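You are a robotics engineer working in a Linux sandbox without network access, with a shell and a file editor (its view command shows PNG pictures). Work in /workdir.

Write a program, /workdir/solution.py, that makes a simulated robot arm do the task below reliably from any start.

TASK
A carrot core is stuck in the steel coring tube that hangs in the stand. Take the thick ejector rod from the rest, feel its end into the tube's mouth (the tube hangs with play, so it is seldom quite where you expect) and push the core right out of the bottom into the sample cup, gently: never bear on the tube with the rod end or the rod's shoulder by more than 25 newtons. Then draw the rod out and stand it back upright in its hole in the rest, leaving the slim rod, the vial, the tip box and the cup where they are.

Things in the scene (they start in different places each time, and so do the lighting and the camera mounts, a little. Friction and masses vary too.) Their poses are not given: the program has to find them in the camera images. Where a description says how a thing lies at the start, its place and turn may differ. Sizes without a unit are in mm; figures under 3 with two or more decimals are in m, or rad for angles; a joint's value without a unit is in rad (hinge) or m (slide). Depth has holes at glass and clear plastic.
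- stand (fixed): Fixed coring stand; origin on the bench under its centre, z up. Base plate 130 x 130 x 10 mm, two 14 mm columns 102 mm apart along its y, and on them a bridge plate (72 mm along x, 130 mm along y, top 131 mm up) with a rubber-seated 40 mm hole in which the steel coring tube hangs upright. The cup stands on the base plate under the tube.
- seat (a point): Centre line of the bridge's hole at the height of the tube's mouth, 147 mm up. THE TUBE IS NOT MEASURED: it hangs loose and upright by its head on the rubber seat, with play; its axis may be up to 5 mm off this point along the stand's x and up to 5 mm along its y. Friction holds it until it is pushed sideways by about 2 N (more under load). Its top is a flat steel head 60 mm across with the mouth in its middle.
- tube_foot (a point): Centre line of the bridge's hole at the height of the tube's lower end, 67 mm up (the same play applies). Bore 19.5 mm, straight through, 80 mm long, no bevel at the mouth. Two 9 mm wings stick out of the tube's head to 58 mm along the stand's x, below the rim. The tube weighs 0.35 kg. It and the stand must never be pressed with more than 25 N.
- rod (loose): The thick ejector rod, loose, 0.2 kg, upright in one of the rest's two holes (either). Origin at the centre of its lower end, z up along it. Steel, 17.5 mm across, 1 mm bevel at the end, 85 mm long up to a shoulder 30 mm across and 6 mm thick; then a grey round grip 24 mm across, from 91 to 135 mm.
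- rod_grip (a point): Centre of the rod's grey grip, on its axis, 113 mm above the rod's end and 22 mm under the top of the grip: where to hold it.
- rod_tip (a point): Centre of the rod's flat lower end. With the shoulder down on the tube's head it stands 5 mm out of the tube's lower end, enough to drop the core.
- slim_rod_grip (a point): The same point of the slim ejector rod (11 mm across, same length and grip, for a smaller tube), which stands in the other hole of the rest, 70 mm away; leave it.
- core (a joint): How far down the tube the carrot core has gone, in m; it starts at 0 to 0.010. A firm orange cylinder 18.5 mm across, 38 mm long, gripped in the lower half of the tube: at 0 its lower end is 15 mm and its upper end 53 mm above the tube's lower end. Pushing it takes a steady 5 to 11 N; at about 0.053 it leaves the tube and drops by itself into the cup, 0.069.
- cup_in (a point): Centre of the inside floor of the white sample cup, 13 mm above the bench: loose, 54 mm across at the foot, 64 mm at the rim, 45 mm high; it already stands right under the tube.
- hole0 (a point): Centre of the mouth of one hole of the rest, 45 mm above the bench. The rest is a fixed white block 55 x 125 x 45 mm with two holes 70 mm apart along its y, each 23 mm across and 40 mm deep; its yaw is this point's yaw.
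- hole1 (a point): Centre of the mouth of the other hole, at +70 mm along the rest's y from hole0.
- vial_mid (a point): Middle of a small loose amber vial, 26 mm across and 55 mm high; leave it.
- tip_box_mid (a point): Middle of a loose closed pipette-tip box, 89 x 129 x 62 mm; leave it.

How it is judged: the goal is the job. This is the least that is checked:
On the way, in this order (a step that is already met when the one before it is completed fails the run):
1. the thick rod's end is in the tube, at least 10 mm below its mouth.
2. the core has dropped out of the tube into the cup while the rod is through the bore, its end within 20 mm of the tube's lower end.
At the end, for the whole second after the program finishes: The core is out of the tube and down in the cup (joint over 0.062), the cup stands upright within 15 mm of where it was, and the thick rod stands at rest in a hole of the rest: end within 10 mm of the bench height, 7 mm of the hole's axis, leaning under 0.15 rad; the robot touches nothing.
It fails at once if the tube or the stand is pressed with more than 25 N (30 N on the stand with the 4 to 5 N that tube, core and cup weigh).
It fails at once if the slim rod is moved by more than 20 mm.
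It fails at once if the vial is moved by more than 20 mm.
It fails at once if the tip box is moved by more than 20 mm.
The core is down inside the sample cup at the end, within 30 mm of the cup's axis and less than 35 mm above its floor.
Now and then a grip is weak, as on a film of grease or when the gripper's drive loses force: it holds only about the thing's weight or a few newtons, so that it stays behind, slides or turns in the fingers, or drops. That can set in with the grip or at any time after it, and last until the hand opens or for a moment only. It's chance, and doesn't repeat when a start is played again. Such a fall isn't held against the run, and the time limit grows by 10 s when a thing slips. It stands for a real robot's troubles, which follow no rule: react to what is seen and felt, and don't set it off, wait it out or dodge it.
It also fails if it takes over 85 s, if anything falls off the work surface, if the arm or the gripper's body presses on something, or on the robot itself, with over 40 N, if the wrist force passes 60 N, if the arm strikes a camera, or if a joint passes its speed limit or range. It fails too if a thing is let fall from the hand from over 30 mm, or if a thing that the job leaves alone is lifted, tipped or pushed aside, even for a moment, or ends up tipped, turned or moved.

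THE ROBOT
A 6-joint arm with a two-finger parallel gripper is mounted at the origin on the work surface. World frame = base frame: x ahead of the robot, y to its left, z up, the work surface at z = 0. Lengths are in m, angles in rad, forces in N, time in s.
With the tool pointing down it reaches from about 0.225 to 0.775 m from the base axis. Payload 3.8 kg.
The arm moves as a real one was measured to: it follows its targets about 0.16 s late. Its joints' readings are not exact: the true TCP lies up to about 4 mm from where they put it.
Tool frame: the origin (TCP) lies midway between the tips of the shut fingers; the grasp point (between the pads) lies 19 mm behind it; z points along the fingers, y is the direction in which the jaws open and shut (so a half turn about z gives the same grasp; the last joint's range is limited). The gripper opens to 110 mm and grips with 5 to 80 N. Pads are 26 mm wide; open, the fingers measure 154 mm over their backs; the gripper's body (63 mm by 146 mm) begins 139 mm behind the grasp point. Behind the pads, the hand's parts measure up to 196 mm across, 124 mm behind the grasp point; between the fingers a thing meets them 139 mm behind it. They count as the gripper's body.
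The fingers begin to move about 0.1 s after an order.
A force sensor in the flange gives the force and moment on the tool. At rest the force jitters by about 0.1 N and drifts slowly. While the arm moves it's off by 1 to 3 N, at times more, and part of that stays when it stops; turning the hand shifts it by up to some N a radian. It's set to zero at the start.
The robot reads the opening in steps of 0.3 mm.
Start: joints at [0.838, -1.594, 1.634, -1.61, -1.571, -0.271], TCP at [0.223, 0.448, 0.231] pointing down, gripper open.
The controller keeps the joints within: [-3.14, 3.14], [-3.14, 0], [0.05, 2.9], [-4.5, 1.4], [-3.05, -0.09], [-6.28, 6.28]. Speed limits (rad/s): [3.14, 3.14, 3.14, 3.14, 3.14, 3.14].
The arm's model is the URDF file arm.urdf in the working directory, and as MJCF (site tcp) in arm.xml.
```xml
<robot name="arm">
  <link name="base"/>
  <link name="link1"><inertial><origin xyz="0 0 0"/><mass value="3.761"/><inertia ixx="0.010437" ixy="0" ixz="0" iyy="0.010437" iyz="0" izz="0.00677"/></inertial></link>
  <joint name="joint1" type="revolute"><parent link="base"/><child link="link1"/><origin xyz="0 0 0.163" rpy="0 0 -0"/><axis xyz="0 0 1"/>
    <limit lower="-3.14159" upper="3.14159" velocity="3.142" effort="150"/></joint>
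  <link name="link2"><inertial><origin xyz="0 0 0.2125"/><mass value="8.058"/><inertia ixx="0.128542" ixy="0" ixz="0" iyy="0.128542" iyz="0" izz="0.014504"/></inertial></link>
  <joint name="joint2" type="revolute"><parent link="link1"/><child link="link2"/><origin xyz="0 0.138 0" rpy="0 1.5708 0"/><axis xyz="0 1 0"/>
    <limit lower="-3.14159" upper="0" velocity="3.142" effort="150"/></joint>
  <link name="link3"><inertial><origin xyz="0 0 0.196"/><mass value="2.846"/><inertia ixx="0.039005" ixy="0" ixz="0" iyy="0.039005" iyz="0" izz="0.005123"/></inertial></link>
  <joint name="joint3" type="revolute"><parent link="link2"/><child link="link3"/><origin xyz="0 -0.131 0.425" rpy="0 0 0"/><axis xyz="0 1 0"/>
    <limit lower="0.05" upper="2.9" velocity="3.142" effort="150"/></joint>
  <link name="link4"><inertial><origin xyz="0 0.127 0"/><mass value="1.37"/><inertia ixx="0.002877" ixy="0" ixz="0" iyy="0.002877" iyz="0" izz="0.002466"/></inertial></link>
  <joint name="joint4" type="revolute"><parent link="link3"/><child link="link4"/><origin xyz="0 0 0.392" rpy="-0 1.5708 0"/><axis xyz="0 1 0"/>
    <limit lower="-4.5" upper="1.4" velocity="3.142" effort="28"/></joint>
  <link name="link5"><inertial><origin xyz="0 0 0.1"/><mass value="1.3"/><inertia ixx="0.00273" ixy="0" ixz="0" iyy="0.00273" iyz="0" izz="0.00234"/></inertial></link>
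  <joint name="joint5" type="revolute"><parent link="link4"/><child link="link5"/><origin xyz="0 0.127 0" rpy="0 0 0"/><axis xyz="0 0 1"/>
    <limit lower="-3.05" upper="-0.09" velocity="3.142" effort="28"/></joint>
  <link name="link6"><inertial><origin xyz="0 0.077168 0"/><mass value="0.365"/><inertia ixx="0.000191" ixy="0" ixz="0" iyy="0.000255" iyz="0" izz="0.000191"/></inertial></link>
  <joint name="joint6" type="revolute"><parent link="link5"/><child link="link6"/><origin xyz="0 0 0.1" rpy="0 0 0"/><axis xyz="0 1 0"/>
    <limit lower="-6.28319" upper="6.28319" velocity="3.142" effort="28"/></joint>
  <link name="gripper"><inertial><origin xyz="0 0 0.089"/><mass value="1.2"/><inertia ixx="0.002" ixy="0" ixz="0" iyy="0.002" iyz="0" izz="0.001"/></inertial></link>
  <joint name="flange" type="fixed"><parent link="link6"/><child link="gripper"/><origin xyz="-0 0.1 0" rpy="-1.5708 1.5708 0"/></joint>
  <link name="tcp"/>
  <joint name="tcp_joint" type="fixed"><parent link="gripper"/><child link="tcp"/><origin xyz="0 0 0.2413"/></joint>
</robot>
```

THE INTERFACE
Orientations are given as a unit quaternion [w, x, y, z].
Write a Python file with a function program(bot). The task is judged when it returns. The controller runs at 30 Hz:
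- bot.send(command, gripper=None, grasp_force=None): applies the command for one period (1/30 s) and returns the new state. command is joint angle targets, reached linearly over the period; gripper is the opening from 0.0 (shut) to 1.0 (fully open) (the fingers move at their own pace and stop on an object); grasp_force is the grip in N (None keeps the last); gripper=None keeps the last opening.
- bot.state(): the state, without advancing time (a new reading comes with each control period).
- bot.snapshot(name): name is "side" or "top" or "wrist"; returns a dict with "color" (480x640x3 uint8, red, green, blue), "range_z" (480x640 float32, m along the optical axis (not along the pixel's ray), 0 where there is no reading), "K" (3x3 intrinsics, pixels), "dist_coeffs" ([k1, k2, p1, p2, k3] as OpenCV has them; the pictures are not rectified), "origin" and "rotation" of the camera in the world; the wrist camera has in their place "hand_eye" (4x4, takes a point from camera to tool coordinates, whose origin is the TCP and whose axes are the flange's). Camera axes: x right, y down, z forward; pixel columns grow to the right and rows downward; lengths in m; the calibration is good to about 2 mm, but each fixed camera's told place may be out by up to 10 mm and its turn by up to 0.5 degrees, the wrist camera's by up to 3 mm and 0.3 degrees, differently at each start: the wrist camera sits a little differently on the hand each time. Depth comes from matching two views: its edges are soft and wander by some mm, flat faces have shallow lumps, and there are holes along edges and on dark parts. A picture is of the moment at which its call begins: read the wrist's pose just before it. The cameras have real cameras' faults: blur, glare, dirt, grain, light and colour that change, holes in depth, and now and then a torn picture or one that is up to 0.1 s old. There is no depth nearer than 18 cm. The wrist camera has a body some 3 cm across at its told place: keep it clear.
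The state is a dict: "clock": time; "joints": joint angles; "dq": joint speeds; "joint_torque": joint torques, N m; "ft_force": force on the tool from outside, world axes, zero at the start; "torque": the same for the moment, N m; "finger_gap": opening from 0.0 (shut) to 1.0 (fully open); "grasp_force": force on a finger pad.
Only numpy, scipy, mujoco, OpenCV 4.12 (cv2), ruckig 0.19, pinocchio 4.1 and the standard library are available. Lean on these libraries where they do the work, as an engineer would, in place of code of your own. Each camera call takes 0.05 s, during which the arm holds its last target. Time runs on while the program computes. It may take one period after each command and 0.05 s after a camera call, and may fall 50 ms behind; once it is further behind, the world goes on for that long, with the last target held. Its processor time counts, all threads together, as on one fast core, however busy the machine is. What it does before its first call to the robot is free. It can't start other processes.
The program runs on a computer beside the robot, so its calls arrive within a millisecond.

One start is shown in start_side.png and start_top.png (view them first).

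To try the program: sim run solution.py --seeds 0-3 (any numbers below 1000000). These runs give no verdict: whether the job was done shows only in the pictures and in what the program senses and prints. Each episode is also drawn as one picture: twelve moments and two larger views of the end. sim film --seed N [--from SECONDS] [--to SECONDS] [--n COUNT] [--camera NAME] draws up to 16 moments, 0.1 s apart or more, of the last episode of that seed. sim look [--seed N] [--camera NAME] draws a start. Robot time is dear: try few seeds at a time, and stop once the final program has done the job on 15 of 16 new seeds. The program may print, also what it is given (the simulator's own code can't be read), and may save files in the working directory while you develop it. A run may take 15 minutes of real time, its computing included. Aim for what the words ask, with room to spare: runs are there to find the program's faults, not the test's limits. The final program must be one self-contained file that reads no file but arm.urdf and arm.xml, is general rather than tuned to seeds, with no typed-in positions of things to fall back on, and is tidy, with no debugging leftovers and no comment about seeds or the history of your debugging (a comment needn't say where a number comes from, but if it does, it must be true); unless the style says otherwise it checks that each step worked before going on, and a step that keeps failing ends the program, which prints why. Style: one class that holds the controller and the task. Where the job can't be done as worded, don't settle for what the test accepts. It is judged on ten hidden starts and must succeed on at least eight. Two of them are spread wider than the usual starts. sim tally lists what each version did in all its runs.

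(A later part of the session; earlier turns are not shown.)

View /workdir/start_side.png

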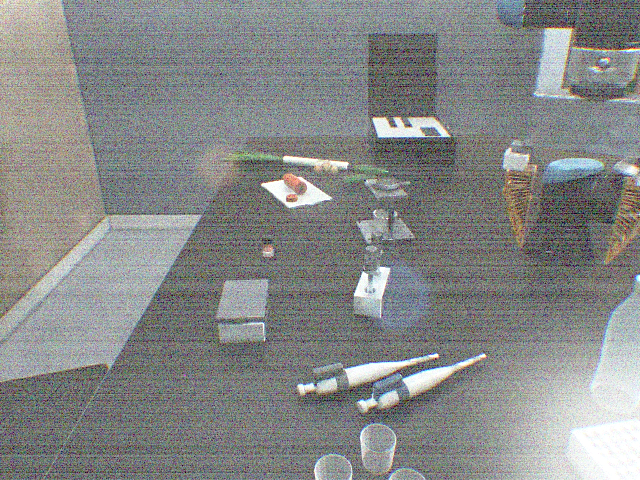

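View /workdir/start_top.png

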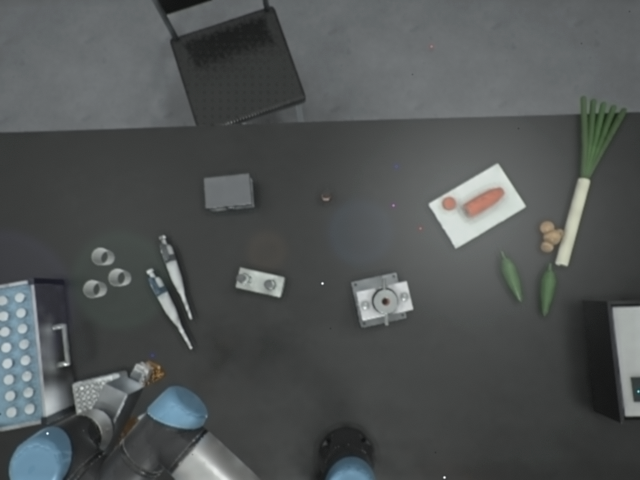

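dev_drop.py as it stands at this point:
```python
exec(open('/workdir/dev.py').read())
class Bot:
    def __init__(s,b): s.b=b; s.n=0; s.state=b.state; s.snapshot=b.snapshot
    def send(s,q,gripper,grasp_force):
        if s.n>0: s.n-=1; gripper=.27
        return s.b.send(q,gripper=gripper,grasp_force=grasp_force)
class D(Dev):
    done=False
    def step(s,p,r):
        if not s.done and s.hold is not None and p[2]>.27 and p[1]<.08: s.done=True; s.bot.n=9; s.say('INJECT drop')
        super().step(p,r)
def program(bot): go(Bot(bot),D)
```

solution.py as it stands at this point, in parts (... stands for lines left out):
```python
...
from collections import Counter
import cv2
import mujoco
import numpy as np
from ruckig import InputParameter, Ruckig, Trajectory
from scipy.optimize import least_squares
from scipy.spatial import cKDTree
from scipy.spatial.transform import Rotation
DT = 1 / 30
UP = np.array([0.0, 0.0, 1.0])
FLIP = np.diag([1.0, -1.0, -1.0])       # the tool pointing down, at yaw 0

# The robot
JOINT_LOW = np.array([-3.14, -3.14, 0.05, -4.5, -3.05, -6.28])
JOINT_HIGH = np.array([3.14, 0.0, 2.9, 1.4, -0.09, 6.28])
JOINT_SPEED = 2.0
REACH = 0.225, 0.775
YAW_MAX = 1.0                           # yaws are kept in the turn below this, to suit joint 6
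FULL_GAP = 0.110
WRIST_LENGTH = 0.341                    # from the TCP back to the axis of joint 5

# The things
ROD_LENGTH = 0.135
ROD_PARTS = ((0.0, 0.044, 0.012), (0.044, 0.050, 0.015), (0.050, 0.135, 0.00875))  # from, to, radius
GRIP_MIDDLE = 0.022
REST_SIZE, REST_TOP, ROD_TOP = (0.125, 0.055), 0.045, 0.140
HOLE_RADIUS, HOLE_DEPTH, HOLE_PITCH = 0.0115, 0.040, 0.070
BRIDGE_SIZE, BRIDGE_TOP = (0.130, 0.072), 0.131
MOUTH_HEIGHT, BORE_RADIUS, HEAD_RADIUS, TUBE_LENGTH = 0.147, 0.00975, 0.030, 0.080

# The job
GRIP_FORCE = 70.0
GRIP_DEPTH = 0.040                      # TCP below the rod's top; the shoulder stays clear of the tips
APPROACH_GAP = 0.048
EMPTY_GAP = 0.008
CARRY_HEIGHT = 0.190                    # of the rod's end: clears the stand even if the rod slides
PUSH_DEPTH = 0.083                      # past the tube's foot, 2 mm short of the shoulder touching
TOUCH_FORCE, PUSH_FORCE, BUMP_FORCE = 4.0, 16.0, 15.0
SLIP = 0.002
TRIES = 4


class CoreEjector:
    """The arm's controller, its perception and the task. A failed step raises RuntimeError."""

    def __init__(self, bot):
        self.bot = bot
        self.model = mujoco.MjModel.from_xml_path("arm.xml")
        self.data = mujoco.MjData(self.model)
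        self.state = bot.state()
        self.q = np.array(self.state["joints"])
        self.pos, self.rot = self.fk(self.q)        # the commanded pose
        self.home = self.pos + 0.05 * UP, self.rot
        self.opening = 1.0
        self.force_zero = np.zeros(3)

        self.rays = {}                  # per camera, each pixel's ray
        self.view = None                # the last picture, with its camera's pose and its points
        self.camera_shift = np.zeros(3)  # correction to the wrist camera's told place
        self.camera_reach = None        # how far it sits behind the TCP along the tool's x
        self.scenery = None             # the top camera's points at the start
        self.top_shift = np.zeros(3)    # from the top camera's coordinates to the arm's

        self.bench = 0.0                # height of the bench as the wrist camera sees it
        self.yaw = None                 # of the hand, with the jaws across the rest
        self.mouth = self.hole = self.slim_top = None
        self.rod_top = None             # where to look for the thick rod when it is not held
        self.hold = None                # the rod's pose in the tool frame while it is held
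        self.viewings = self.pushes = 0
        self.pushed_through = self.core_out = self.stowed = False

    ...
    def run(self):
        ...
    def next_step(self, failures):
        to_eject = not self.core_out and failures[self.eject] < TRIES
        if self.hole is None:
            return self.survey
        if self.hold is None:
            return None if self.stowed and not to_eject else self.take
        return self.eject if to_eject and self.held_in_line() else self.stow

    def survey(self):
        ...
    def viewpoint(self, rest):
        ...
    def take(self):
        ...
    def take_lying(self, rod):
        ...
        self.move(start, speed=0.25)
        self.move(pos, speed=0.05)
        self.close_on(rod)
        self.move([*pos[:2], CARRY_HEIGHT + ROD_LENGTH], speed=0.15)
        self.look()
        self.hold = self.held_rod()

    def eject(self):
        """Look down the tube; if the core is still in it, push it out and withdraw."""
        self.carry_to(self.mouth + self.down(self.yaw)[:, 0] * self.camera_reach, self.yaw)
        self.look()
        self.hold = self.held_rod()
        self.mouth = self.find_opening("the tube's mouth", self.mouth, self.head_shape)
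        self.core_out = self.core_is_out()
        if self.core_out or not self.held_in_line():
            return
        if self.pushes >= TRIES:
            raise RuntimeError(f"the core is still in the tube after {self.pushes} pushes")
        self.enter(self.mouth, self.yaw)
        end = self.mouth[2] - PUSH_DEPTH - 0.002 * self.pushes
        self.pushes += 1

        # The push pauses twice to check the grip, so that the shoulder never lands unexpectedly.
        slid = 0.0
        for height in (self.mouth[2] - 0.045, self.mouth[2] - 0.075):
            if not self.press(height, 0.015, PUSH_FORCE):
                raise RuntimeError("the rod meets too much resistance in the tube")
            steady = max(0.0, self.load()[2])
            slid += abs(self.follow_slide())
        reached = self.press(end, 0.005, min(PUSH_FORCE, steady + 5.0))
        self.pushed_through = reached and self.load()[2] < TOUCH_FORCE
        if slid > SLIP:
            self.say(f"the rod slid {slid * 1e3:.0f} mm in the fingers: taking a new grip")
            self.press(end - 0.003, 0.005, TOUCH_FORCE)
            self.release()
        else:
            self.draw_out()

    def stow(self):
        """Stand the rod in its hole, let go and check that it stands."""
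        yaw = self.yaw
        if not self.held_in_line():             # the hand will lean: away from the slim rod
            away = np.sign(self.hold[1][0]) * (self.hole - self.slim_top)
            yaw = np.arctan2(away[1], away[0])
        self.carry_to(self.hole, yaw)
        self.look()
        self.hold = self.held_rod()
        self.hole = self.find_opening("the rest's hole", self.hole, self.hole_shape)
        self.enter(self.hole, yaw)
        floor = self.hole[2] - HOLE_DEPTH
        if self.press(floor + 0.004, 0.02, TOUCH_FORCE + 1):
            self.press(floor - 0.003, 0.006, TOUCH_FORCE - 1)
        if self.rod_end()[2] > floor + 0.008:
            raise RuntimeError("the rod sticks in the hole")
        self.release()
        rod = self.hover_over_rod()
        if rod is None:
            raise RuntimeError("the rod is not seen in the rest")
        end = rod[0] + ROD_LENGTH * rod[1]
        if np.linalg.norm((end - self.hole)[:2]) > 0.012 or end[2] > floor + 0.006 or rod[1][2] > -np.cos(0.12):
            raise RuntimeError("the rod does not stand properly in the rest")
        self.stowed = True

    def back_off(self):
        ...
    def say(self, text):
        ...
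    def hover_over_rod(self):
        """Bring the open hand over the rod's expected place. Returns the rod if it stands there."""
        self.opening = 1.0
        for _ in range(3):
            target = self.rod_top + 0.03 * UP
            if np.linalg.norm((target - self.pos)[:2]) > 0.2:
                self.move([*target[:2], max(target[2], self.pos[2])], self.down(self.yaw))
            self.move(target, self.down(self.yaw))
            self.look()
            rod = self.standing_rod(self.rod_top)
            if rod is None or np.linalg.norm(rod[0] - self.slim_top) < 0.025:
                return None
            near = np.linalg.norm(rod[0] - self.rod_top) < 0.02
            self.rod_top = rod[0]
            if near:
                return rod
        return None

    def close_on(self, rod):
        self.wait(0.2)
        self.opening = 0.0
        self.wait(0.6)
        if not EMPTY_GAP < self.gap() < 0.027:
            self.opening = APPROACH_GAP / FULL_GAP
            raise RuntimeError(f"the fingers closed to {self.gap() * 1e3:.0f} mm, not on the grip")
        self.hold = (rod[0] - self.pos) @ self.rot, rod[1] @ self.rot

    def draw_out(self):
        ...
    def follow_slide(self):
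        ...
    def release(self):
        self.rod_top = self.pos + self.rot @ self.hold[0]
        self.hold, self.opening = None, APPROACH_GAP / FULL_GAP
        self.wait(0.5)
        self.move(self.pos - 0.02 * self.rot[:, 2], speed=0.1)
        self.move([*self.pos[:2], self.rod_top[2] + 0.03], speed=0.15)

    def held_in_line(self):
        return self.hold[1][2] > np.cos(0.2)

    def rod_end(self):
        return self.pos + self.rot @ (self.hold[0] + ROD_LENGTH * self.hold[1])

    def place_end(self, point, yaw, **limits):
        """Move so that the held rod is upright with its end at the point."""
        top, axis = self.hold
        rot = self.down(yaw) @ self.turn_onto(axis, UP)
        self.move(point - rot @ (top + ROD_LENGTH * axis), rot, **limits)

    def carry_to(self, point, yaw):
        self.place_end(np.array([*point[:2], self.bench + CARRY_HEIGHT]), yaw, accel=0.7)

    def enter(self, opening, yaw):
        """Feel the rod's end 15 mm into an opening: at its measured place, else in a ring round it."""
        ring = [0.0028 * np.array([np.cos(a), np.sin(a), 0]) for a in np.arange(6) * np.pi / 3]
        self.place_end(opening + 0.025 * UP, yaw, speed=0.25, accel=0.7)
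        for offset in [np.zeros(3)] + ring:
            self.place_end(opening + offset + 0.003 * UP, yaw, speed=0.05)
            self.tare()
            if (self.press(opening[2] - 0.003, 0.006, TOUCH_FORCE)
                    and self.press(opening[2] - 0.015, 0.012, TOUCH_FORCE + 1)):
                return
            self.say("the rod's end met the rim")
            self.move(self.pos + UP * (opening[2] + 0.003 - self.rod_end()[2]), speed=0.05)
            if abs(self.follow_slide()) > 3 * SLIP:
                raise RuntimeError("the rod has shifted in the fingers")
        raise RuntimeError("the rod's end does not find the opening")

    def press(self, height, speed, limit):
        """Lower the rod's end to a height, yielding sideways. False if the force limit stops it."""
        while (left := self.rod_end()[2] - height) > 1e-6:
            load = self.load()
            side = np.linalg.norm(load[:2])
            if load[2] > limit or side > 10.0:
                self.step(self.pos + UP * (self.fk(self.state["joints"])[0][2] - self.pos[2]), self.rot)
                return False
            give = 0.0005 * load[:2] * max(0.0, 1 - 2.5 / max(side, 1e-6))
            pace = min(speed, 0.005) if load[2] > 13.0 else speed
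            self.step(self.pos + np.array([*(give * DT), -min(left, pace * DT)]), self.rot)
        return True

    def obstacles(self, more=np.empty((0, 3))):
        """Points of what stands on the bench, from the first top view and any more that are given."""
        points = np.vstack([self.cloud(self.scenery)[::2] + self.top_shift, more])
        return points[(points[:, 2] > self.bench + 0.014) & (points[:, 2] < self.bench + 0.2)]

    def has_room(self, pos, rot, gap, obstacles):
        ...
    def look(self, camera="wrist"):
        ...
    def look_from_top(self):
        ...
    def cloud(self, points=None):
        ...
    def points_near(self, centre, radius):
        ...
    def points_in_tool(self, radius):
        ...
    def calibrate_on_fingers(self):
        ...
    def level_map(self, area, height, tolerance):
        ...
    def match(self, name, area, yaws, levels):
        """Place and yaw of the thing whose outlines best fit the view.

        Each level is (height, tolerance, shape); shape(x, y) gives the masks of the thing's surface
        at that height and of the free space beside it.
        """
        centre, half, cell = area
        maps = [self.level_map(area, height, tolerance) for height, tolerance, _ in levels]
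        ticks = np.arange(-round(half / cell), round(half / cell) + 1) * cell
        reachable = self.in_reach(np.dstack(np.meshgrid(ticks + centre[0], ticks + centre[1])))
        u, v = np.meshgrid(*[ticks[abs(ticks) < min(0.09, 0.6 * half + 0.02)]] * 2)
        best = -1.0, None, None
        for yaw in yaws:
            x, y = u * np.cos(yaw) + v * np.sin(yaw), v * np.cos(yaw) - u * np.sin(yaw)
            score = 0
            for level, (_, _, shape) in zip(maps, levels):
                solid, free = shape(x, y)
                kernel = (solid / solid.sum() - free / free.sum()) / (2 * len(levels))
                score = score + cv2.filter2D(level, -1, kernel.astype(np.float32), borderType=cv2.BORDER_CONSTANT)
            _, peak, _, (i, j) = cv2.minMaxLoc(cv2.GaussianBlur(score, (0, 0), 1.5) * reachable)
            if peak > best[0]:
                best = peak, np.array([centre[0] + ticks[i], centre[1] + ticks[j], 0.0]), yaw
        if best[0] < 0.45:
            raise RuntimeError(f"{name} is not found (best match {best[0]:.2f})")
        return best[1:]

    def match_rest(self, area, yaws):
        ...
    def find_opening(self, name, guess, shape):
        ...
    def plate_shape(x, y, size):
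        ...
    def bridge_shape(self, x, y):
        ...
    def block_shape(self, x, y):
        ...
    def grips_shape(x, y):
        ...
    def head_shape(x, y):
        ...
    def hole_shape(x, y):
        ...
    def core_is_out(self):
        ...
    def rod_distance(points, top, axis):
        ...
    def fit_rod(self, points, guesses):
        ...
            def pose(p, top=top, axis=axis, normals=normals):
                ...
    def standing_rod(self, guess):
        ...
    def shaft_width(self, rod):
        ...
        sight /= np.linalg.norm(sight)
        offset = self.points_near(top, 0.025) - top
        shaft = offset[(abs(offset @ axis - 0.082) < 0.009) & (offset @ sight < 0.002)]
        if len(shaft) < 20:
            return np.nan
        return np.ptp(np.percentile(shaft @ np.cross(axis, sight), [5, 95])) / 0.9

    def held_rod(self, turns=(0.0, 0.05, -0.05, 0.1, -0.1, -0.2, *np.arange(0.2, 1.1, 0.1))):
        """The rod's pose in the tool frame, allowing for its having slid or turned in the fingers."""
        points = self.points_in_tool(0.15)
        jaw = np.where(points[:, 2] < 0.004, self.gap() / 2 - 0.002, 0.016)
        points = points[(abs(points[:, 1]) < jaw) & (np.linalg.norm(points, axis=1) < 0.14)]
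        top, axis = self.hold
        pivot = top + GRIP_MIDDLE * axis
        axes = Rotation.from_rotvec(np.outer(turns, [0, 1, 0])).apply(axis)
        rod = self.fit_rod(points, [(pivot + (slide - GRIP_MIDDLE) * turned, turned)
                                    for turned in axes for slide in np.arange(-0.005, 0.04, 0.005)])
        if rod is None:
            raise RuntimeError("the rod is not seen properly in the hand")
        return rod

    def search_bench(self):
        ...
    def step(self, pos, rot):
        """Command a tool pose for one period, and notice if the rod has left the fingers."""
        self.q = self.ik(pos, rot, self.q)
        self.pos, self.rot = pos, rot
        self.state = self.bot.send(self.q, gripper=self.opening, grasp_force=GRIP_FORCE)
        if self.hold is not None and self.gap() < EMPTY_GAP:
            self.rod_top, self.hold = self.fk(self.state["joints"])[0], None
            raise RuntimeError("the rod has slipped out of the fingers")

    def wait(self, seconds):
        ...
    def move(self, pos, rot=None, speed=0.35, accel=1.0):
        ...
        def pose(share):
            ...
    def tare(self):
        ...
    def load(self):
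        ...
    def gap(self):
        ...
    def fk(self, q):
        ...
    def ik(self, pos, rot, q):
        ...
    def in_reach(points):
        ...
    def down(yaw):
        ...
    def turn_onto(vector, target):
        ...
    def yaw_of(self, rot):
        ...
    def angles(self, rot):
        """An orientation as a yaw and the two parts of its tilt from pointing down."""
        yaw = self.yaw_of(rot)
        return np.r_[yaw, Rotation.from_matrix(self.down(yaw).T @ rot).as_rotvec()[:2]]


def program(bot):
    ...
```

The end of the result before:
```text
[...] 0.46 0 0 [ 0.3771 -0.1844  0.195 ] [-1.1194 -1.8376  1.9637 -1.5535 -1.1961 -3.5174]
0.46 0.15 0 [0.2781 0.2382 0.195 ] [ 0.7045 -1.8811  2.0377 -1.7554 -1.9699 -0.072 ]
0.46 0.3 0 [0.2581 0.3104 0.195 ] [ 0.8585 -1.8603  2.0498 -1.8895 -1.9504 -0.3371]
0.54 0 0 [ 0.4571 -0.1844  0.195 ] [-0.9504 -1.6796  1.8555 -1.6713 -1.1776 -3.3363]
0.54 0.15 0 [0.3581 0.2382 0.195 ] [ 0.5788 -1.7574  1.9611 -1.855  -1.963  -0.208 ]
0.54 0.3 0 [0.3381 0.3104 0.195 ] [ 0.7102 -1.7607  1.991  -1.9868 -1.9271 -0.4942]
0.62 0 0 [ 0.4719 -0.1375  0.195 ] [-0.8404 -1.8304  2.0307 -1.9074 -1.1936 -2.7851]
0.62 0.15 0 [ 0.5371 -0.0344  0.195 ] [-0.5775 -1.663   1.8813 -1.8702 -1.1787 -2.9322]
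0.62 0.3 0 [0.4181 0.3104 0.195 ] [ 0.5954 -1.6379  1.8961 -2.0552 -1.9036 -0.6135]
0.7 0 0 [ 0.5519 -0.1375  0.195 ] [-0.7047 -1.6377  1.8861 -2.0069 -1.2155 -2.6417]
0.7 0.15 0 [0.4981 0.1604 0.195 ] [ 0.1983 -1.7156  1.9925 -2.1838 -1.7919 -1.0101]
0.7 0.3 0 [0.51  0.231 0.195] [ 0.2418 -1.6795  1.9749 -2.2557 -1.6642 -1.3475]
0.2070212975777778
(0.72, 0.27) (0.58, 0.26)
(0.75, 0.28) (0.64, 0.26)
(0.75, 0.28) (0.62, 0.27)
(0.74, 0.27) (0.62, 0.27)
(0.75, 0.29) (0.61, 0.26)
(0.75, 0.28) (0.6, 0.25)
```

```bash
cd /workdir; sed -i 's/best\[0\] < 0.45/best[0] < 0.42/' solution.py
cat > inj.py <<'E'
exec(open('/workdir/dev.py').read())
class Bot:
    def __init__(s,b): s.b=b; s.n=0; s.weak=False; s.state=b.state; s.snapshot=b.snapshot
    def send(s,q,gripper,grasp_force):
        if s.weak:
            if gripper>0: s.weak=False
            else: gripper=s.weak
        if s.n>0: s.n-=1; gripper=.27
        return s.b.send(q,gripper=gripper,grasp_force=grasp_force)
class D(Dev):
    done=set()
    def once(s,k,c):
        if k in MODE and k not in s.done and s.hold is not None and c(): s.done.add(k); s.say('INJECT '+k); return True
    def step(s,p,r):
        if s.once('back',lambda:s.core_out and p[1]>.02): s.bot.n=9
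        if s.once('out',lambda:p[2]>.27 and p[1]<.1): s.bot.n=9
        if s.once('overstand',lambda:p[2]>.27 and p[1]<s.mouth[1]+.02): s.bot.n=9
        if s.once('stay',lambda:s.pushes and p[2]>s.pos[2]+.002 and s.rod_end()[2]>s.mouth[2]-.066): s.bot.n=22
        if s.once('fallin',lambda:s.pushes and s.rod_end()[2]<s.mouth[2]-.02): s.bot.n=5
        super().step(p,r)
    def enter(s,o,y):
        if s.once('aim',lambda:True): o=o+[.003,.0018,0]
        super().enter(o,y)
def program(bot): go(Bot(bot),D)
E
for m in back:5 aim,stay:6 fallin:7; do n=${m%:*}; (echo "MODE='$n'.split(',')"; cat inj.py) > i_${n/,/_}.py; sim run i_${n/,/_}.py --seeds ${m#*:}; done
```

```text
seed 5: ran (56.41 s, 1.68 s of it while the program computed)
  peaks (forces smoothed over 0.04 s; joint_speed as a share of its limit): {'wrist_N': 2.94, 'joint_speed': 0.56}
  printed:
    [  3.7 s] shafts measure 17.3 and 8.8 mm
    [  6.0 s]   hover (array([503.1, 110.1, 137. ]), array([  -0.,   -0., -100.]))
    [  8.9 s]   held top [ -0.1   0.  -39.9] end [-1.1 -0.3 95.1] gap 20.6
    [ 12.6 s]   held top [ -0.2  -0.3 -39.7] end [-0.8 -0.2 95.3] gap 20.6
    [ 12.6 s]   the tube's mouth [ 646.4 -148.8  143.8] moved [-1.6 -4.8  0.2]
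    [ 12.6 s] the core's top is 27 mm below the mouth
    [ 15.6 s]   press True left 0.0 fz max 0.6 med 0.1 last -0.0 side 0.8
    [ 16.6 s]   press True left 0.0 fz max 0.3 med 0.0 last -0.3 side 0.7
    [ 18.6 s]   press True left 0.0 fz max 2.1 med 0.8 last 1.7 side 1.0
    [ 18.9 s]   held top [ -0.   -0.3 -39.8] end [-1.9  0.5 95.2] gap 20.6
    [ 21.1 s]   press True left 0.0 fz max 2.4 med 1.8 last 2.2 side 0.7
    [ 21.4 s]   held top [ -0.3  -0.5 -39.7] end [-0.7  1.1 95.3] gap 20.6
    [ 23.2 s]   press True left 0.0 fz max 2.2 med 0.5 last 0.0 side 1.0
    [ 23.9 s]   held top [ -0.2  -0.4 -39.8] end [-1.1  0.5 95.2] gap 20.6
    [ 26.4 s]   held top [ -0.2  -0.4 -39.8] end [-0.6 -0.1 95.2] gap 20.6
    [ 26.4 s]   the tube's mouth [ 646.4 -148.8  143.9] moved [0. 0. 0.]
    [ 26.4 s] the core's top is 96 mm below the mouth
    [ 27.6 s] INJECT back
    [ 28.1 s] stow failed: the rod has slipped out of the fingers
        data/f_1799218289.42.pkl
    [ 29.6 s]   hover None
    [ 34.1 s] found the rod at x = 0.333, y = 0.032
    [ 34.1 s] take failed: there is no room for the hand at the fallen rod
        data/f_1799218309.70.pkl
    [ 36.6 s]   hover None
    [ 41.1 s] found the rod at x = 0.333, y = 0.031
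    [ 41.1 s] take failed: there is no room for the hand at the fallen rod
        data/f_1799218335.28.pkl
    [ 43.5 s]   hover None
    [ 47.9 s] found the rod at x = 0.333, y = 0.031
    [ 47.9 s] take failed: there is no room for the hand at the fallen rod
        data/f_1799218349.18.pkl
    [ 50.4 s]   hover None
    [ 54.8 s] found the rod at x = 0.334, y = 0.031
    [ 54.8 s] take failed: there is no room for the hand at the fallen rod
        data/f_1799218363.87.pkl
    [ 54.8 s] giving up: take keeps failing
    data/r_1799218364.87.pkl camshift [0.  0.7 0. ]
seed 5 drawn, picture: /workdir/pics/film_16_5.png
1 run
seed 6: ran (53.92 s, 1.37 s of it while the program computed)
  peaks (forces smoothed over 0.04 s; joint_speed as a share of its limit): {'wrist_N': 5.31, 'joint_speed': 0.63}
  printed:
    [  5.0 s] shafts measure 17.5 and 10.9 mm
    [  6.8 s]   hover (array([482.7, 195.7, 139.7]), array([  -0.,   -0., -100.]))
    [  9.6 s]   held top [ -0.2  -0.3 -40. ] end [-1.6 -0.5 95. ] gap 20.3
    [ 13.3 s]   held top [ -0.4  -0.3 -40.1] end [-1.3 -0.1 94.9] gap 20.3
    [ 13.3 s]   the tube's mouth [500.8 -66.8 146.7] moved [ 2.8 -0.8 -0.5]
    [ 13.3 s] the core's top is 34 mm below the mouth
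    [ 13.3 s] INJECT aim
    [ 16.0 s]   press False left 2.9 fz max 5.6 med 0.1 last 5.6 side 0.8
    [ 16.0 s] the rod's end met the rim
    [ 16.5 s]   held top [ -0.5  -0.2 -40. ] end [-0.9 -0.2 95. ] gap 20.3
    [ 18.1 s]   press False left 2.9 fz max 7.4 med 0.0 last 7.4 side 1.4
    [ 18.1 s] the rod's end met the rim
    [ 18.7 s]   held top [ -0.3  -0.1 -40.1] end [-0.9 -0.2 94.9] gap 20.3
    [ 20.2 s]   press False left 3.1 fz max 6.8 med 0.2 last 6.8 side 1.1
    [ 20.2 s] the rod's end met the rim
    [ 20.7 s]   held top [ -0.4  -0.1 -40. ] end [-1.  -0.1 95. ] gap 20.3
    [ 22.3 s]   press False left 3.0 fz max 6.9 med 0.0 last 6.9 side 1.3
    [ 22.3 s] the rod's end met the rim
    [ 22.9 s]   held top [ -0.4  -0.3 -40.1] end [-0.9 -0.2 94.9] gap 20.3
    [ 24.7 s]   press True left 0.0 fz max 0.4 med -0.0 last 0.4 side 0.7
    [ 25.7 s]   press True left 0.0 fz max 0.8 med 0.3 last -0.3 side 0.7
    [ 27.7 s]   press True left 0.0 fz max 2.7 med 0.3 last 1.8 side 0.8
    [ 28.0 s]   held top [  0.   -0.2 -40. ] end [-4.1  0.3 94.9] gap 20.3
    [ 30.2 s]   press True left -0.0 fz max 2.5 med 2.0 last 1.9 side 0.7
    [ 30.5 s]   held top [ -0.4  -0.5 -40. ] end [-1.3  3.4 94.9] gap 20.3
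    [ 32.3 s]   press True left 0.0 fz max 2.2 med 0.5 last 0.1 side 0.6
    [ 33.0 s]   held top [ -0.1  -0.9 -40. ] end [-3.   4.5 94.8] gap 20.3
    [ 33.4 s] INJECT stay
    [ 34.3 s] eject failed: the rod has slipped out of the fingers
        data/f_1799218503.77.pkl
    [ 36.9 s]   hover (array([501.7, -65.4, 196.8]), array([  -0.,   -0., -100.]))
    [ 39.7 s]   held top [  0.3  -0.8 -40. ] end [-1.6  3.4 94.9] gap 20.3
    [ 42.2 s]   held top [  0.1  -0.2 -40.1] end [-0.8 -0.3 94.9] gap 20.3
    [ 42.2 s]   the tube's mouth [500.8 -66.8 146.7] moved [ 0.  0. -0.]
    [ 42.2 s] the core's top is 96 mm below the mouth
    [ 44.3 s]   held top [  0.1  -0.2 -40.1] end [-0.7 -0.5 94.9] gap 20.3
    [ 44.3 s]   the rest's hole [480.  195.8  44.7] moved [-2.8 -0.8 -0.5]
    [ 47.5 s]   press True left 0.0 fz max 0.4 med -0.1 last -0.2 side 0.6
    [ 48.5 s]   press True left 0.0 fz max 0.7 med 0.0 last 0.2 side 0.7
    [ 49.5 s]   press True left -0.0 fz max 0.9 med -0.1 last 0.1 side 0.8
    [ 50.4 s]   press False left 3.0 fz max 6.5 med -0.2 last 6.5 side 1.2
    [ 52.5 s]   hover (array([480.6, 195.5, 139.7]), array([  -0.,   -0., -100.]))
    [ 52.5 s] done: the core is in the cup and the rod stands in the rest
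    data/r_1799218569.19.pkl camshift [0.  0.7 0. ]
seed 6 drawn, picture: /workdir/pics/film_17_6.png
1 run
seed 7: ran (35.7 s, 0.67 s of it while the program computed)
  peaks (forces smoothed over 0.04 s; joint_speed as a share of its limit): {'wrist_N': 5.03, 'joint_speed': 0.57}
  printed:
    [  3.5 s] shafts measure 17.4 and 9.6 mm
    [  5.8 s]   hover (array([536.7,  60. , 138.7]), array([  -0.,   -0., -100.]))
    [  8.6 s]   held top [ -0.6   0.4 -39.8] end [-0.1 -0.1 95.2] gap 20.3
    [ 11.9 s]   held top [ -0.6   0.5 -39.8] end [-0.1 -0.7 95.2] gap 20.3
    [ 11.9 s]   the tube's mouth [640.8 -59.2 145.4] moved [ 4.8 -3.2  0.3]
    [ 11.9 s] the core's top is 35 mm below the mouth
    [ 14.9 s]   press True left 0.0 fz max 0.5 med -0.1 last 0.5 side 0.7
    [ 15.9 s]   press True left 0.0 fz max 0.5 med -0.1 last 0.1 side 0.6
    [ 16.2 s] INJECT fallin
    [ 16.6 s] eject failed: the rod has slipped out of the fingers
        data/f_1799218624.21.pkl
    [ 19.0 s]   hover (array([639.9, -59. , 195.4]), array([  -0.,   -0., -100.]))
    [ 21.8 s]   held top [ -0.7   0.3 -39.8] end [-1.   1.1 95.2] gap 20.3
    [ 24.3 s]   held top [ -0.7   0.4 -39.9] end [-0.2 -0.3 95.1] gap 20.3
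    [ 24.3 s]   the tube's mouth [640.8 -59.2 145.3] moved [ 0.  0. -0.]
    [ 24.3 s] the core's top is 96 mm below the mouth
    [ 26.0 s]   held top [ -0.8   0.4 -39.9] end [-0.  -0.4 95.1] gap 20.3
    [ 26.0 s]   the rest's hole [536.1  60.7  43.9] moved [-0.4  0.   0.9]
    [ 29.2 s]   press True left 0.0 fz max 0.2 med -0.2 last -0.2 side 0.7
    [ 30.2 s]   press True left 0.0 fz max 0.1 med -0.2 last 0.1 side 0.8
    [ 31.2 s]   press True left -0.0 fz max 0.4 med -0.2 last -0.2 side 0.7
    [ 32.1 s]   press False left 2.6 fz max 6.7 med -0.2 last 6.7 side 1.6
    [ 34.2 s]   hover (array([535.9,  60.8, 138.6]), array([  -0.,   -0., -100.]))
    [ 34.2 s] done: the core is in the cup and the rod stands in the rest
    data/r_1799218679.39.pkl camshift [ 0.  -0.9  0. ]
seed 7 drawn, picture: /workdir/pics/film_18_7.png
1 run
```

```bash
cd /workdir; (echo "MODE=['out']"; cat inj.py; cat <<'E'
class P(D):
    def take_lying(self, rod):
        global GRIP_FORCE
        top, axis = rod
        rot=self.down(np.arctan2(-axis[1], -axis[0]))
        pos = top + 0.020 * axis; pos[2]=self.bench+.004
        self.opening = APPROACH_GAP / FULL_GAP
        self.move([*pos[:2], self.pos[2]], rot); self.move(pos+.05*UP,speed=.25); self.move(pos,speed=.05)
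        GRIP_FORCE=5.
        self.close_on(rod); self.say(f'gap {self.gap()} {self.state["grasp_force"]}')
        T=np.arange(0,1.7,.1)
        h0=self.hold
        for z in(.03,.06,.09,.13,.16):
            self.move([*pos[:2],z],speed=.1); self.look(); self.hold=h0
            try:h=self.held_rod(turns=T); self.say(f'angle {np.degrees(np.arctan2(-h[1][0],h[1][2])):.0f} {self.state["grasp_force"]}')
            except RuntimeError as w: print(w)
        GRIP_FORCE=70.
        self.wait(.5);self.look();h=self.held_rod(turns=T); self.say(f'angle {np.degrees(np.arctan2(-h[1][0],h[1][2])):.0f} {self.state["grasp_force"]}')
        raise SystemExit
def program(bot):
    try: go(Bot(bot),P)
    except SystemExit: pass
E
) > i_pivot.py; sim run i_pivot.py --seeds 8-9
```

```text
seed 8: ran (45.93 s, 1.52 s of it while the program computed)
  peaks (forces smoothed over 0.04 s; joint_speed as a share of its limit): {'wrist_N': 5.29, 'joint_speed': 0.6}
  printed:
    [  4.4 s] shafts measure 17.8 and 10.7 mm
    [  6.1 s]   hover (array([461.7,  79.2, 138.6]), array([  -0.,   -0., -100.]))
    [  8.9 s]   held top [ -0.6  -0.1 -39.9] end [-0.5 -0.8 95.1] gap 20.3
    [ 10.4 s] INJECT out
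    [ 10.9 s] eject failed: the rod has slipped out of the fingers
        data/f_1799218778.68.pkl
    [ 13.7 s]   hover (array([458.2,  77.2, 138.4]), array([  3.5,   2.6, -99.9]))
    [ 16.5 s]   held top [ -4.   -0.1 -39.8] end [ 1.  -0.5 95.1] gap 20.3
    [ 20.2 s]   held top [ -4.1   0.1 -39.8] end [ 1.6  0.1 95. ] gap 20.3
    [ 20.2 s]   the tube's mouth [ 646.  -177.6  144.9] moved [12.  -7.6 -0.3]
    [ 20.2 s] the core's top is 28 mm below the mouth
    [ 23.2 s]   press True left 0.0 fz max 0.3 med -0.1 last -0.0 side 0.6
    [ 24.2 s]   press True left 0.0 fz max 0.2 med -0.2 last -0.3 side 0.7
    [ 26.2 s]   press True left -0.0 fz max 2.0 med 0.3 last 1.7 side 1.3
    [ 26.6 s]   held top [ -3.8  -0.7 -39.7] end [-1.2  1.5 95.2] gap 20.3
    [ 28.7 s]   press True left -0.0 fz max 2.5 med 1.7 last 1.7 side 1.0
    [ 29.1 s]   held top [ -4.1  -0.  -39.8] end [ 1.5  0.1 95.1] gap 20.3
    [ 30.8 s]   press True left 0.0 fz max 1.5 med 0.1 last -0.5 side 0.8
    [ 31.6 s]   held top [ -3.5  -0.2 -39.7] end [-5.9  8.9 95. ] gap 20.3
    [ 34.0 s]   held top [ -4.1  -0.1 -39.8] end [ 1.2 -0.7 95.1] gap 20.3
    [ 34.0 s]   the tube's mouth [ 646.  -177.6  144.9] moved [ 0.   0.  -0.1]
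    [ 34.0 s] the core's top is 96 mm below the mouth
    [ 36.2 s]   held top [ -4.1  -0.3 -39.9] end [ 1.3 -0.7 95. ] gap 20.3
    [ 36.2 s]   the rest's hole [461.7  80.9  43.4] moved [2.4 1.6 0.2]
    [ 39.4 s]   press True left 0.0 fz max 0.4 med 0.0 last 0.1 side 0.5
    [ 40.4 s]   press True left 0.0 fz max 0.4 med -0.0 last -0.0 side 0.7
    [ 41.4 s]   press True left -0.0 fz max 0.5 med -0.1 last -0.5 side 0.7
    [ 42.2 s]   press False left 3.0 fz max 7.3 med -0.1 last 7.3 side 1.3
    [ 44.5 s]   hover (array([461.1,  80.6, 138.5]), array([  -0.,   -0., -100.]))
    [ 44.5 s] done: the core is in the cup and the rod stands in the rest
    data/r_1799218888.33.pkl camshift [ 0. -1.  0.]
seed 9: ran (30.48 s, 1.52 s of it while the program computed)
  peaks (forces smoothed over 0.04 s; joint_speed as a share of its limit): {'wrist_N': 2.79, 'joint_speed': 0.5}
  printed:
    [  4.3 s] shafts measure 16.9 and 8.8 mm
    [  5.9 s]   hover (array([552.3, 161.4, 137.7]), array([  -0.,   -0., -100.]))
    [  8.8 s]   held top [ -0.4  -0.  -40. ] end [-0.6 -0.4 95. ] gap 20.1
    [ 11.0 s] INJECT out
    [ 11.5 s] eject failed: the rod has slipped out of the fingers
        data/f_1799218782.14.pkl
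    [ 13.2 s]   hover None
    [ 18.6 s] found the rod at x = 0.602, y = -0.206
    [ 23.0 s] gap 0.02229864253393665 4.99950016848743
    [ 23.9 s]   held top [ 19.7   0.4 -13.5] end [-112.6   -0.4   13.6] gap 22.3
    [ 23.9 s] angle 78 4.999710386618972
    [ 24.9 s]   held top [ 17.8   0.1 -18.3] end [-101.6   -0.    44.7] gap 22.3
    [ 24.9 s] angle 62 4.999761530198157
    [ 25.9 s]   held top [ 14.    0.1 -23.2] end [-73.9   0.1  79.2] gap 22.3
    [ 25.9 s] angle 41 4.999234923161566
    [ 27.0 s]   held top [ 14.1   0.1 -23.2] end [-74.    0.1  79.1] gap 22.3
    [ 27.0 s] angle 41 4.999274441652233
    [ 28.1 s]   held top [ 14.    0.1 -23.2] end [-74.1  -0.1  79.1] gap 22.3
    [ 28.1 s] angle 41 4.999273550638463
    [ 29.0 s]   held top [ 14.    0.1 -23.2] end [-74.5   0.   78.7] gap 17.6
    [ 29.0 s] angle 41 69.99221978928972
    data/r_1799218832.50.pkl camshift [0.  1.4 0. ]
seed 8 drawn, picture: /workdir/pics/film_20_8.png
seed 9 drawn, picture: /workdir/pics/film_20_9.png
2 run
```

```bash
cd /workdir; rm data/f_*; python - <<'E'
s=open('solution.py').read()
def rep(a,b):
    global s
    assert s.count(a)==1,(a,s.count(a)); s=s.replace(a,b)
a=s.index("    def take_lying(self"); b=s.index("    def eject(self)")
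s=s[:a]+'''    def take_lying(self, rod):
        """Pick up a fallen rod by its grip, lightly at first so that its end swings down."""
        top, axis = rod
        points = self.cloud()
        obstacles = self.obstacles(points[self.rod_distance(points, top, axis) > 0.012][::8])
        for lean in (0.5, 0.25, 0.0, -0.2):
            rot = self.down(np.arctan2(-axis[1], -axis[0])) @ Rotation.from_rotvec([0, -lean, 0]).as_matrix()
            pos = top + GRIP_MIDDLE * axis + 0.015 * rot[:, 2]
            lowest = self.bench + 0.004 + PAD_WIDTH / 2 * abs(np.sin(lean))
            pos -= rot[:, 2] * max(0.0, lowest - pos[2]) / np.cos(lean)
            if self.has_room(pos, rot, APPROACH_GAP, obstacles):
                break
        else:
            raise RuntimeError("there is no room for the hand at the fallen rod")
        self.opening = APPROACH_GAP / FULL_GAP
        self.move([*pos[:2], self.pos[2]], rot)
        self.move(pos + 0.04 * UP, speed=0.25)
        self.move(pos + 0.012 * UP, speed=0.05)
        self.tare()
        self.lower(0.012, 0.015, TOUCH_FORCE)
        self.close_on(rod, LIGHT_GRIP)
        self.askew = True
        self.move(self.pos + 0.1 * UP, speed=0.1)
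        self.grip_force = FIRM_GRIP
        self.move([*pos[:2], CARRY_HEIGHT + ROD_LENGTH], speed=0.25, accel=0.7)
        self.look()
        self.hold = self.held_rod()

'''+s[b:]
rep("        self.close_on(rod)\n        self.draw_out()","        self.close_on(rod, FIRM_GRIP)\n        self.askew = False\n        self.draw_out()")
rep('''    def close_on(self, rod):
        self.wait(0.2)
        self.opening = 0.0
''','''    def close_on(self, rod, force):
        self.wait(0.2)
        self.opening, self.grip_force = 0.0, force
''')
rep("GRIP_FORCE = 70.0","FIRM_GRIP, LIGHT_GRIP = 70.0, 5.0")
rep("grasp_force=GRIP_FORCE","grasp_force=self.grip_force")
rep("        self.opening = 1.0\n        self.force_zero","        self.opening, self.grip_force = 1.0, FIRM_GRIP\n        self.force_zero")
rep("FULL_GAP = 0.110\n","FULL_GAP, PAD_WIDTH = 0.110, 0.026\n")
rep("        self.viewings =","        self.askew = False              # held too crookedly to push with: to be stood up and retaken\n        self.viewings =")
rep("to_eject and self.held_in_line() else","to_eject and not self.askew else")
rep("        if self.core_out or not self.held_in_line():","        self.askew = self.hold[1][2] < np.cos(MAX_SKEW)\n        if self.core_out or self.askew:")
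rep('''    def held_in_line(self):
        return self.hold[1][2] > np.cos(0.2)

''','')
rep("SLIP = 0.002\n","SLIP, MAX_SKEW = 0.002, 0.2\n")
rep('''        yaw = self.yaw
        if not self.held_in_line():             # the hand will lean: away from the slim rod
            away = np.sign(self.hold[1][0]) * (self.hole - self.slim_top)
            yaw = np.arctan2(away[1], away[0])
''','''        yaw = self.yaw if self.hold[1][2] > np.cos(MAX_SKEW) else self.leaning_yaw()
''')
rep('''    def place_end(self, point, yaw, **limits):
        """Move so that the held rod is upright with its end at the point."""
        top, axis = self.hold
        rot = self.down(yaw) @ self.turn_onto(axis, UP)
        self.move(point - rot @ (top + ROD_LENGTH * axis), rot, **limits)
''','''    def upright_at(self, point, yaw):
        """The tool pose in which the held rod is upright with its end at the point."""
        top, axis = self.hold
        rot = self.down(yaw) @ self.turn_onto(axis, UP)
        return point - rot @ (top + ROD_LENGTH * axis), rot

    def leaning_yaw(self):
        """A yaw at which a leaning hand has room at the hole, leaning away from the slim rod."""
        away = np.sign(self.hold[1][0]) * (self.hole - self.slim_top)
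        obstacles = self.obstacles()
        for yaw in np.arctan2(away[1], away[0]) + np.array([0.0, 0.5, -0.5, 1.0, -1.0]):
            if self.has_room(*self.upright_at(self.hole - HOLE_DEPTH * UP, yaw), APPROACH_GAP, obstacles):
                return yaw
        raise RuntimeError("there is no room for the leaning hand at the rest")
''')
rep("self.place_end(np.array([*point[:2], self.bench + CARRY_HEIGHT]), yaw, accel=0.7)","self.move(*self.upright_at(np.array([*point[:2], self.bench + CARRY_HEIGHT]), yaw), accel=0.7)")
rep("self.place_end(opening + 0.025 * UP, yaw, speed=0.25, accel=0.7)","self.move(*self.upright_at(opening + 0.025 * UP, yaw), speed=0.25, accel=0.7)")
rep("self.place_end(opening + offset + 0.003 * UP, yaw, speed=0.05)","self.move(*self.upright_at(opening + offset + 0.003 * UP, yaw), speed=0.05)")
rep('''        """Lower the rod's end to a height, yielding sideways. False if the force limit stops it."""
        while (left := self.rod_end()[2] - height) > 1e-6:
''','''        """Lower the held rod's end to a height."""
        return self.lower(self.rod_end()[2] - height, speed, limit)

    def lower(self, distance, speed, limit):
        """Lower the hand by feel, yielding sideways. False if the force limit stops it."""
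        height = self.pos[2] - distance
        while (left := self.pos[2] - height) > 1e-6:
''')
rep('''        points = np.vstack([self.cloud(self.scenery)[::2] + self.top_shift, more])
''','''        points = self.cloud(self.scenery)[::2] + self.top_shift
        if self.hole is not None:       # the thick rod has since left its hole
            points = points[np.linalg.norm((points - self.hole)[:, :2], axis=1) > 0.035]
        points = np.vstack([points, more])
''')
rep("np.arange(0.2, 1.1, 0.1)","np.arange(0.2, 1.7, 0.1)")
open('solution.py','w').write(s)
E
for m in back:5 overstand:10; do n=${m%:*}; (echo "MODE='$n'.split(',')"; cat inj.py) > i_${n/,/_}.py; sim run i_${n/,/_}.py --seeds ${m#*:} | grep -v "press True"; done
```

```text
seed 5: ran (56.46 s, 0.82 s of it while the program computed)
  peaks (forces smoothed over 0.04 s; joint_speed as a share of its limit): {'wrist_N': 6.59, 'joint_speed': 0.61}
  printed:
    [  3.5 s] shafts measure 17.1 and 9.7 mm
    [  5.9 s]   hover (array([503.5, 109.9, 137. ]), array([  -0.,   -0., -100.]))
    [  8.7 s]   held top [ -0.3  -0.3 -39.8] end [-1.3 -0.2 95.2] gap 20.6
    [ 12.4 s]   held top [ -0.4  -0.2 -39.7] end [-0.7  0.4 95.2] gap 20.6
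    [ 12.4 s]   the tube's mouth [ 646.8 -148.8  143.9] moved [-1.2 -4.8  0.2]
    [ 12.4 s] the core's top is 27 mm below the mouth
    [ 18.8 s]   held top [ -0.2  -0.4 -39.8] end [-2.3  1.2 95.1] gap 20.6
    [ 21.3 s]   held top [ -0.3  -0.4 -39.8] end [-1.2  2.  95.2] gap 20.6
    [ 23.8 s]   held top [ -0.4  -0.2 -39.8] end [-1.1  0.8 95.2] gap 20.6
    [ 26.2 s]   held top [ -0.4  -0.3 -39.8] end [-0.9 -0.1 95.2] gap 20.6
    [ 26.2 s]   the tube's mouth [ 646.8 -148.8  143.9] moved [0. 0. 0.]
    [ 26.2 s] the core's top is 95 mm below the mouth
    [ 27.4 s] INJECT back
    [ 27.9 s] stow failed: the rod has slipped out of the fingers
        data/f_1799219055.23.pkl
    [ 29.4 s]   hover None
    [ 33.8 s] found the rod at x = 0.337, y = 0.046
    [ 42.7 s]   held top [ 13.4  -0.  -28.4] end [-76.2  -0.5  72.5] gap 20.3
    [ 44.6 s]   held top [ 13.4  -0.1 -28.2] end [-76.6  -0.2  72.4] gap 20.3
    [ 44.6 s]   the rest's hole [502.6 108.8  42.2] moved [-2.4 -1.2  0.5]
    [ 50.8 s]   press False left 2.5 fz max 8.7 med 0.3 last 8.7 side 1.6
    [ 55.0 s]   hover (array([503. , 109.1, 136.9]), array([  -0.,   -0., -100.]))
    [ 55.0 s] done: the core is in the cup and the rod stands in the rest
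    data/r_1799219107.15.pkl camshift [0.  0.7 0. ]
seed 5 drawn, picture: /workdir/pics/film_21_5.png
1 run
seed 10: ran (91.57 s, 0.72 s of it while the program computed)
  peaks (forces smoothed over 0.04 s; joint_speed as a share of its limit): {'wrist_N': 4.52, 'joint_speed': 0.57}
  printed:
    [  3.3 s] shafts measure 17.9 and 11.9 mm
    [  5.1 s]   hover (array([481.3, 143.7, 135.4]), array([  -0.,   -0., -100.]))
    [  7.9 s]   held top [ -0.1   0.2 -40.3] end [-0.9  0.  94.7] gap 20.6
    [ 10.9 s] INJECT overstand
    [ 11.4 s] eject failed: the rod has slipped out of the fingers
        data/f_1799219149.33.pkl
    [ 13.0 s]   hover None
    [ 19.4 s] found the rod at x = 0.455, y = -0.328
    [ 26.4 s] take failed: the rod has slipped out of the fingers
        data/f_1799219184.93.pkl
    [ 29.7 s]   hover None
    [ 37.4 s] found the rod at x = 0.453, y = -0.327
    [ 46.8 s]   held top [ 20.1   0.  -28.9] end [-78.3   0.1  63.5] gap 18.1
    [ 49.6 s]   held top [ 20.1   0.2 -28.7] end [-79.1  -0.2  62.8] gap 18.1
    [ 49.6 s]   the rest's hole [478.6 143.6  42.5] moved [-0.8  0.4  3.2]
    [ 55.7 s]   press False left 3.3 fz max 6.3 med -0.2 last 6.3 side 1.0
    [ 58.5 s]   hover (array([479.2, 145.4, 135.5]), array([  -0.,   -0., -100.]))
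    [ 59.3 s]   hover (array([479.8, 145.4, 135.5]), array([  -0.,   -0., -100.]))
    [ 62.1 s]   held top [ -0.1  -0.1 -40.3] end [-0.7  0.2 94.7] gap 18.7
    [ 66.0 s]   held top [ -0.2   0.2 -40.3] end [-0.5  0.  94.7] gap 18.7
    [ 66.0 s]   the tube's mouth [ 532.  -210.8  142.2] moved [  6.  -12.8   1. ]
    [ 66.0 s] the core's top is 32 mm below the mouth
    [ 72.3 s]   held top [  0.1  -0.1 -40.2] end [-2.2  1.  94.8] gap 18.7
    [ 74.8 s]   held top [ -0.3  -0.2 -40.2] end [ 0.2  1.8 94.7] gap 18.4
    [ 77.3 s]   held top [  0.7  -0.5 -40. ] end [-12.2  -2.9  94.4] gap 18.7
    [ 79.8 s]   held top [ -0.1  -0.1 -40.2] end [-0.3 -0.4 94.8] gap 18.7
    [ 79.8 s]   the tube's mouth [ 532.  -211.2  142.2] moved [ 0.  -0.4 -0. ]
    [ 79.8 s] the core's top is 96 mm below the mouth
    [ 82.1 s]   held top [ -0.2   0.2 -40.3] end [-0.3 -0.1 94.7] gap 18.7
    [ 82.1 s]   the rest's hole [479.4 145.2  40.2] moved [ 0.8  1.6 -2.3]
    [ 88.1 s]   press False left 3.6 fz max 5.7 med 0.1 last 5.7 side 0.6
    [ 90.1 s]   hover (array([479.7, 144.9, 135.5]), array([  -0.,   -0., -100.]))
    [ 90.1 s] done: the core is in the cup and the rod stands in the rest
    data/r_1799219390.71.pkl camshift [ 0. -2.  0.]
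seed 10 drawn, picture: /workdir/pics/film_22_10.png
1 run
```

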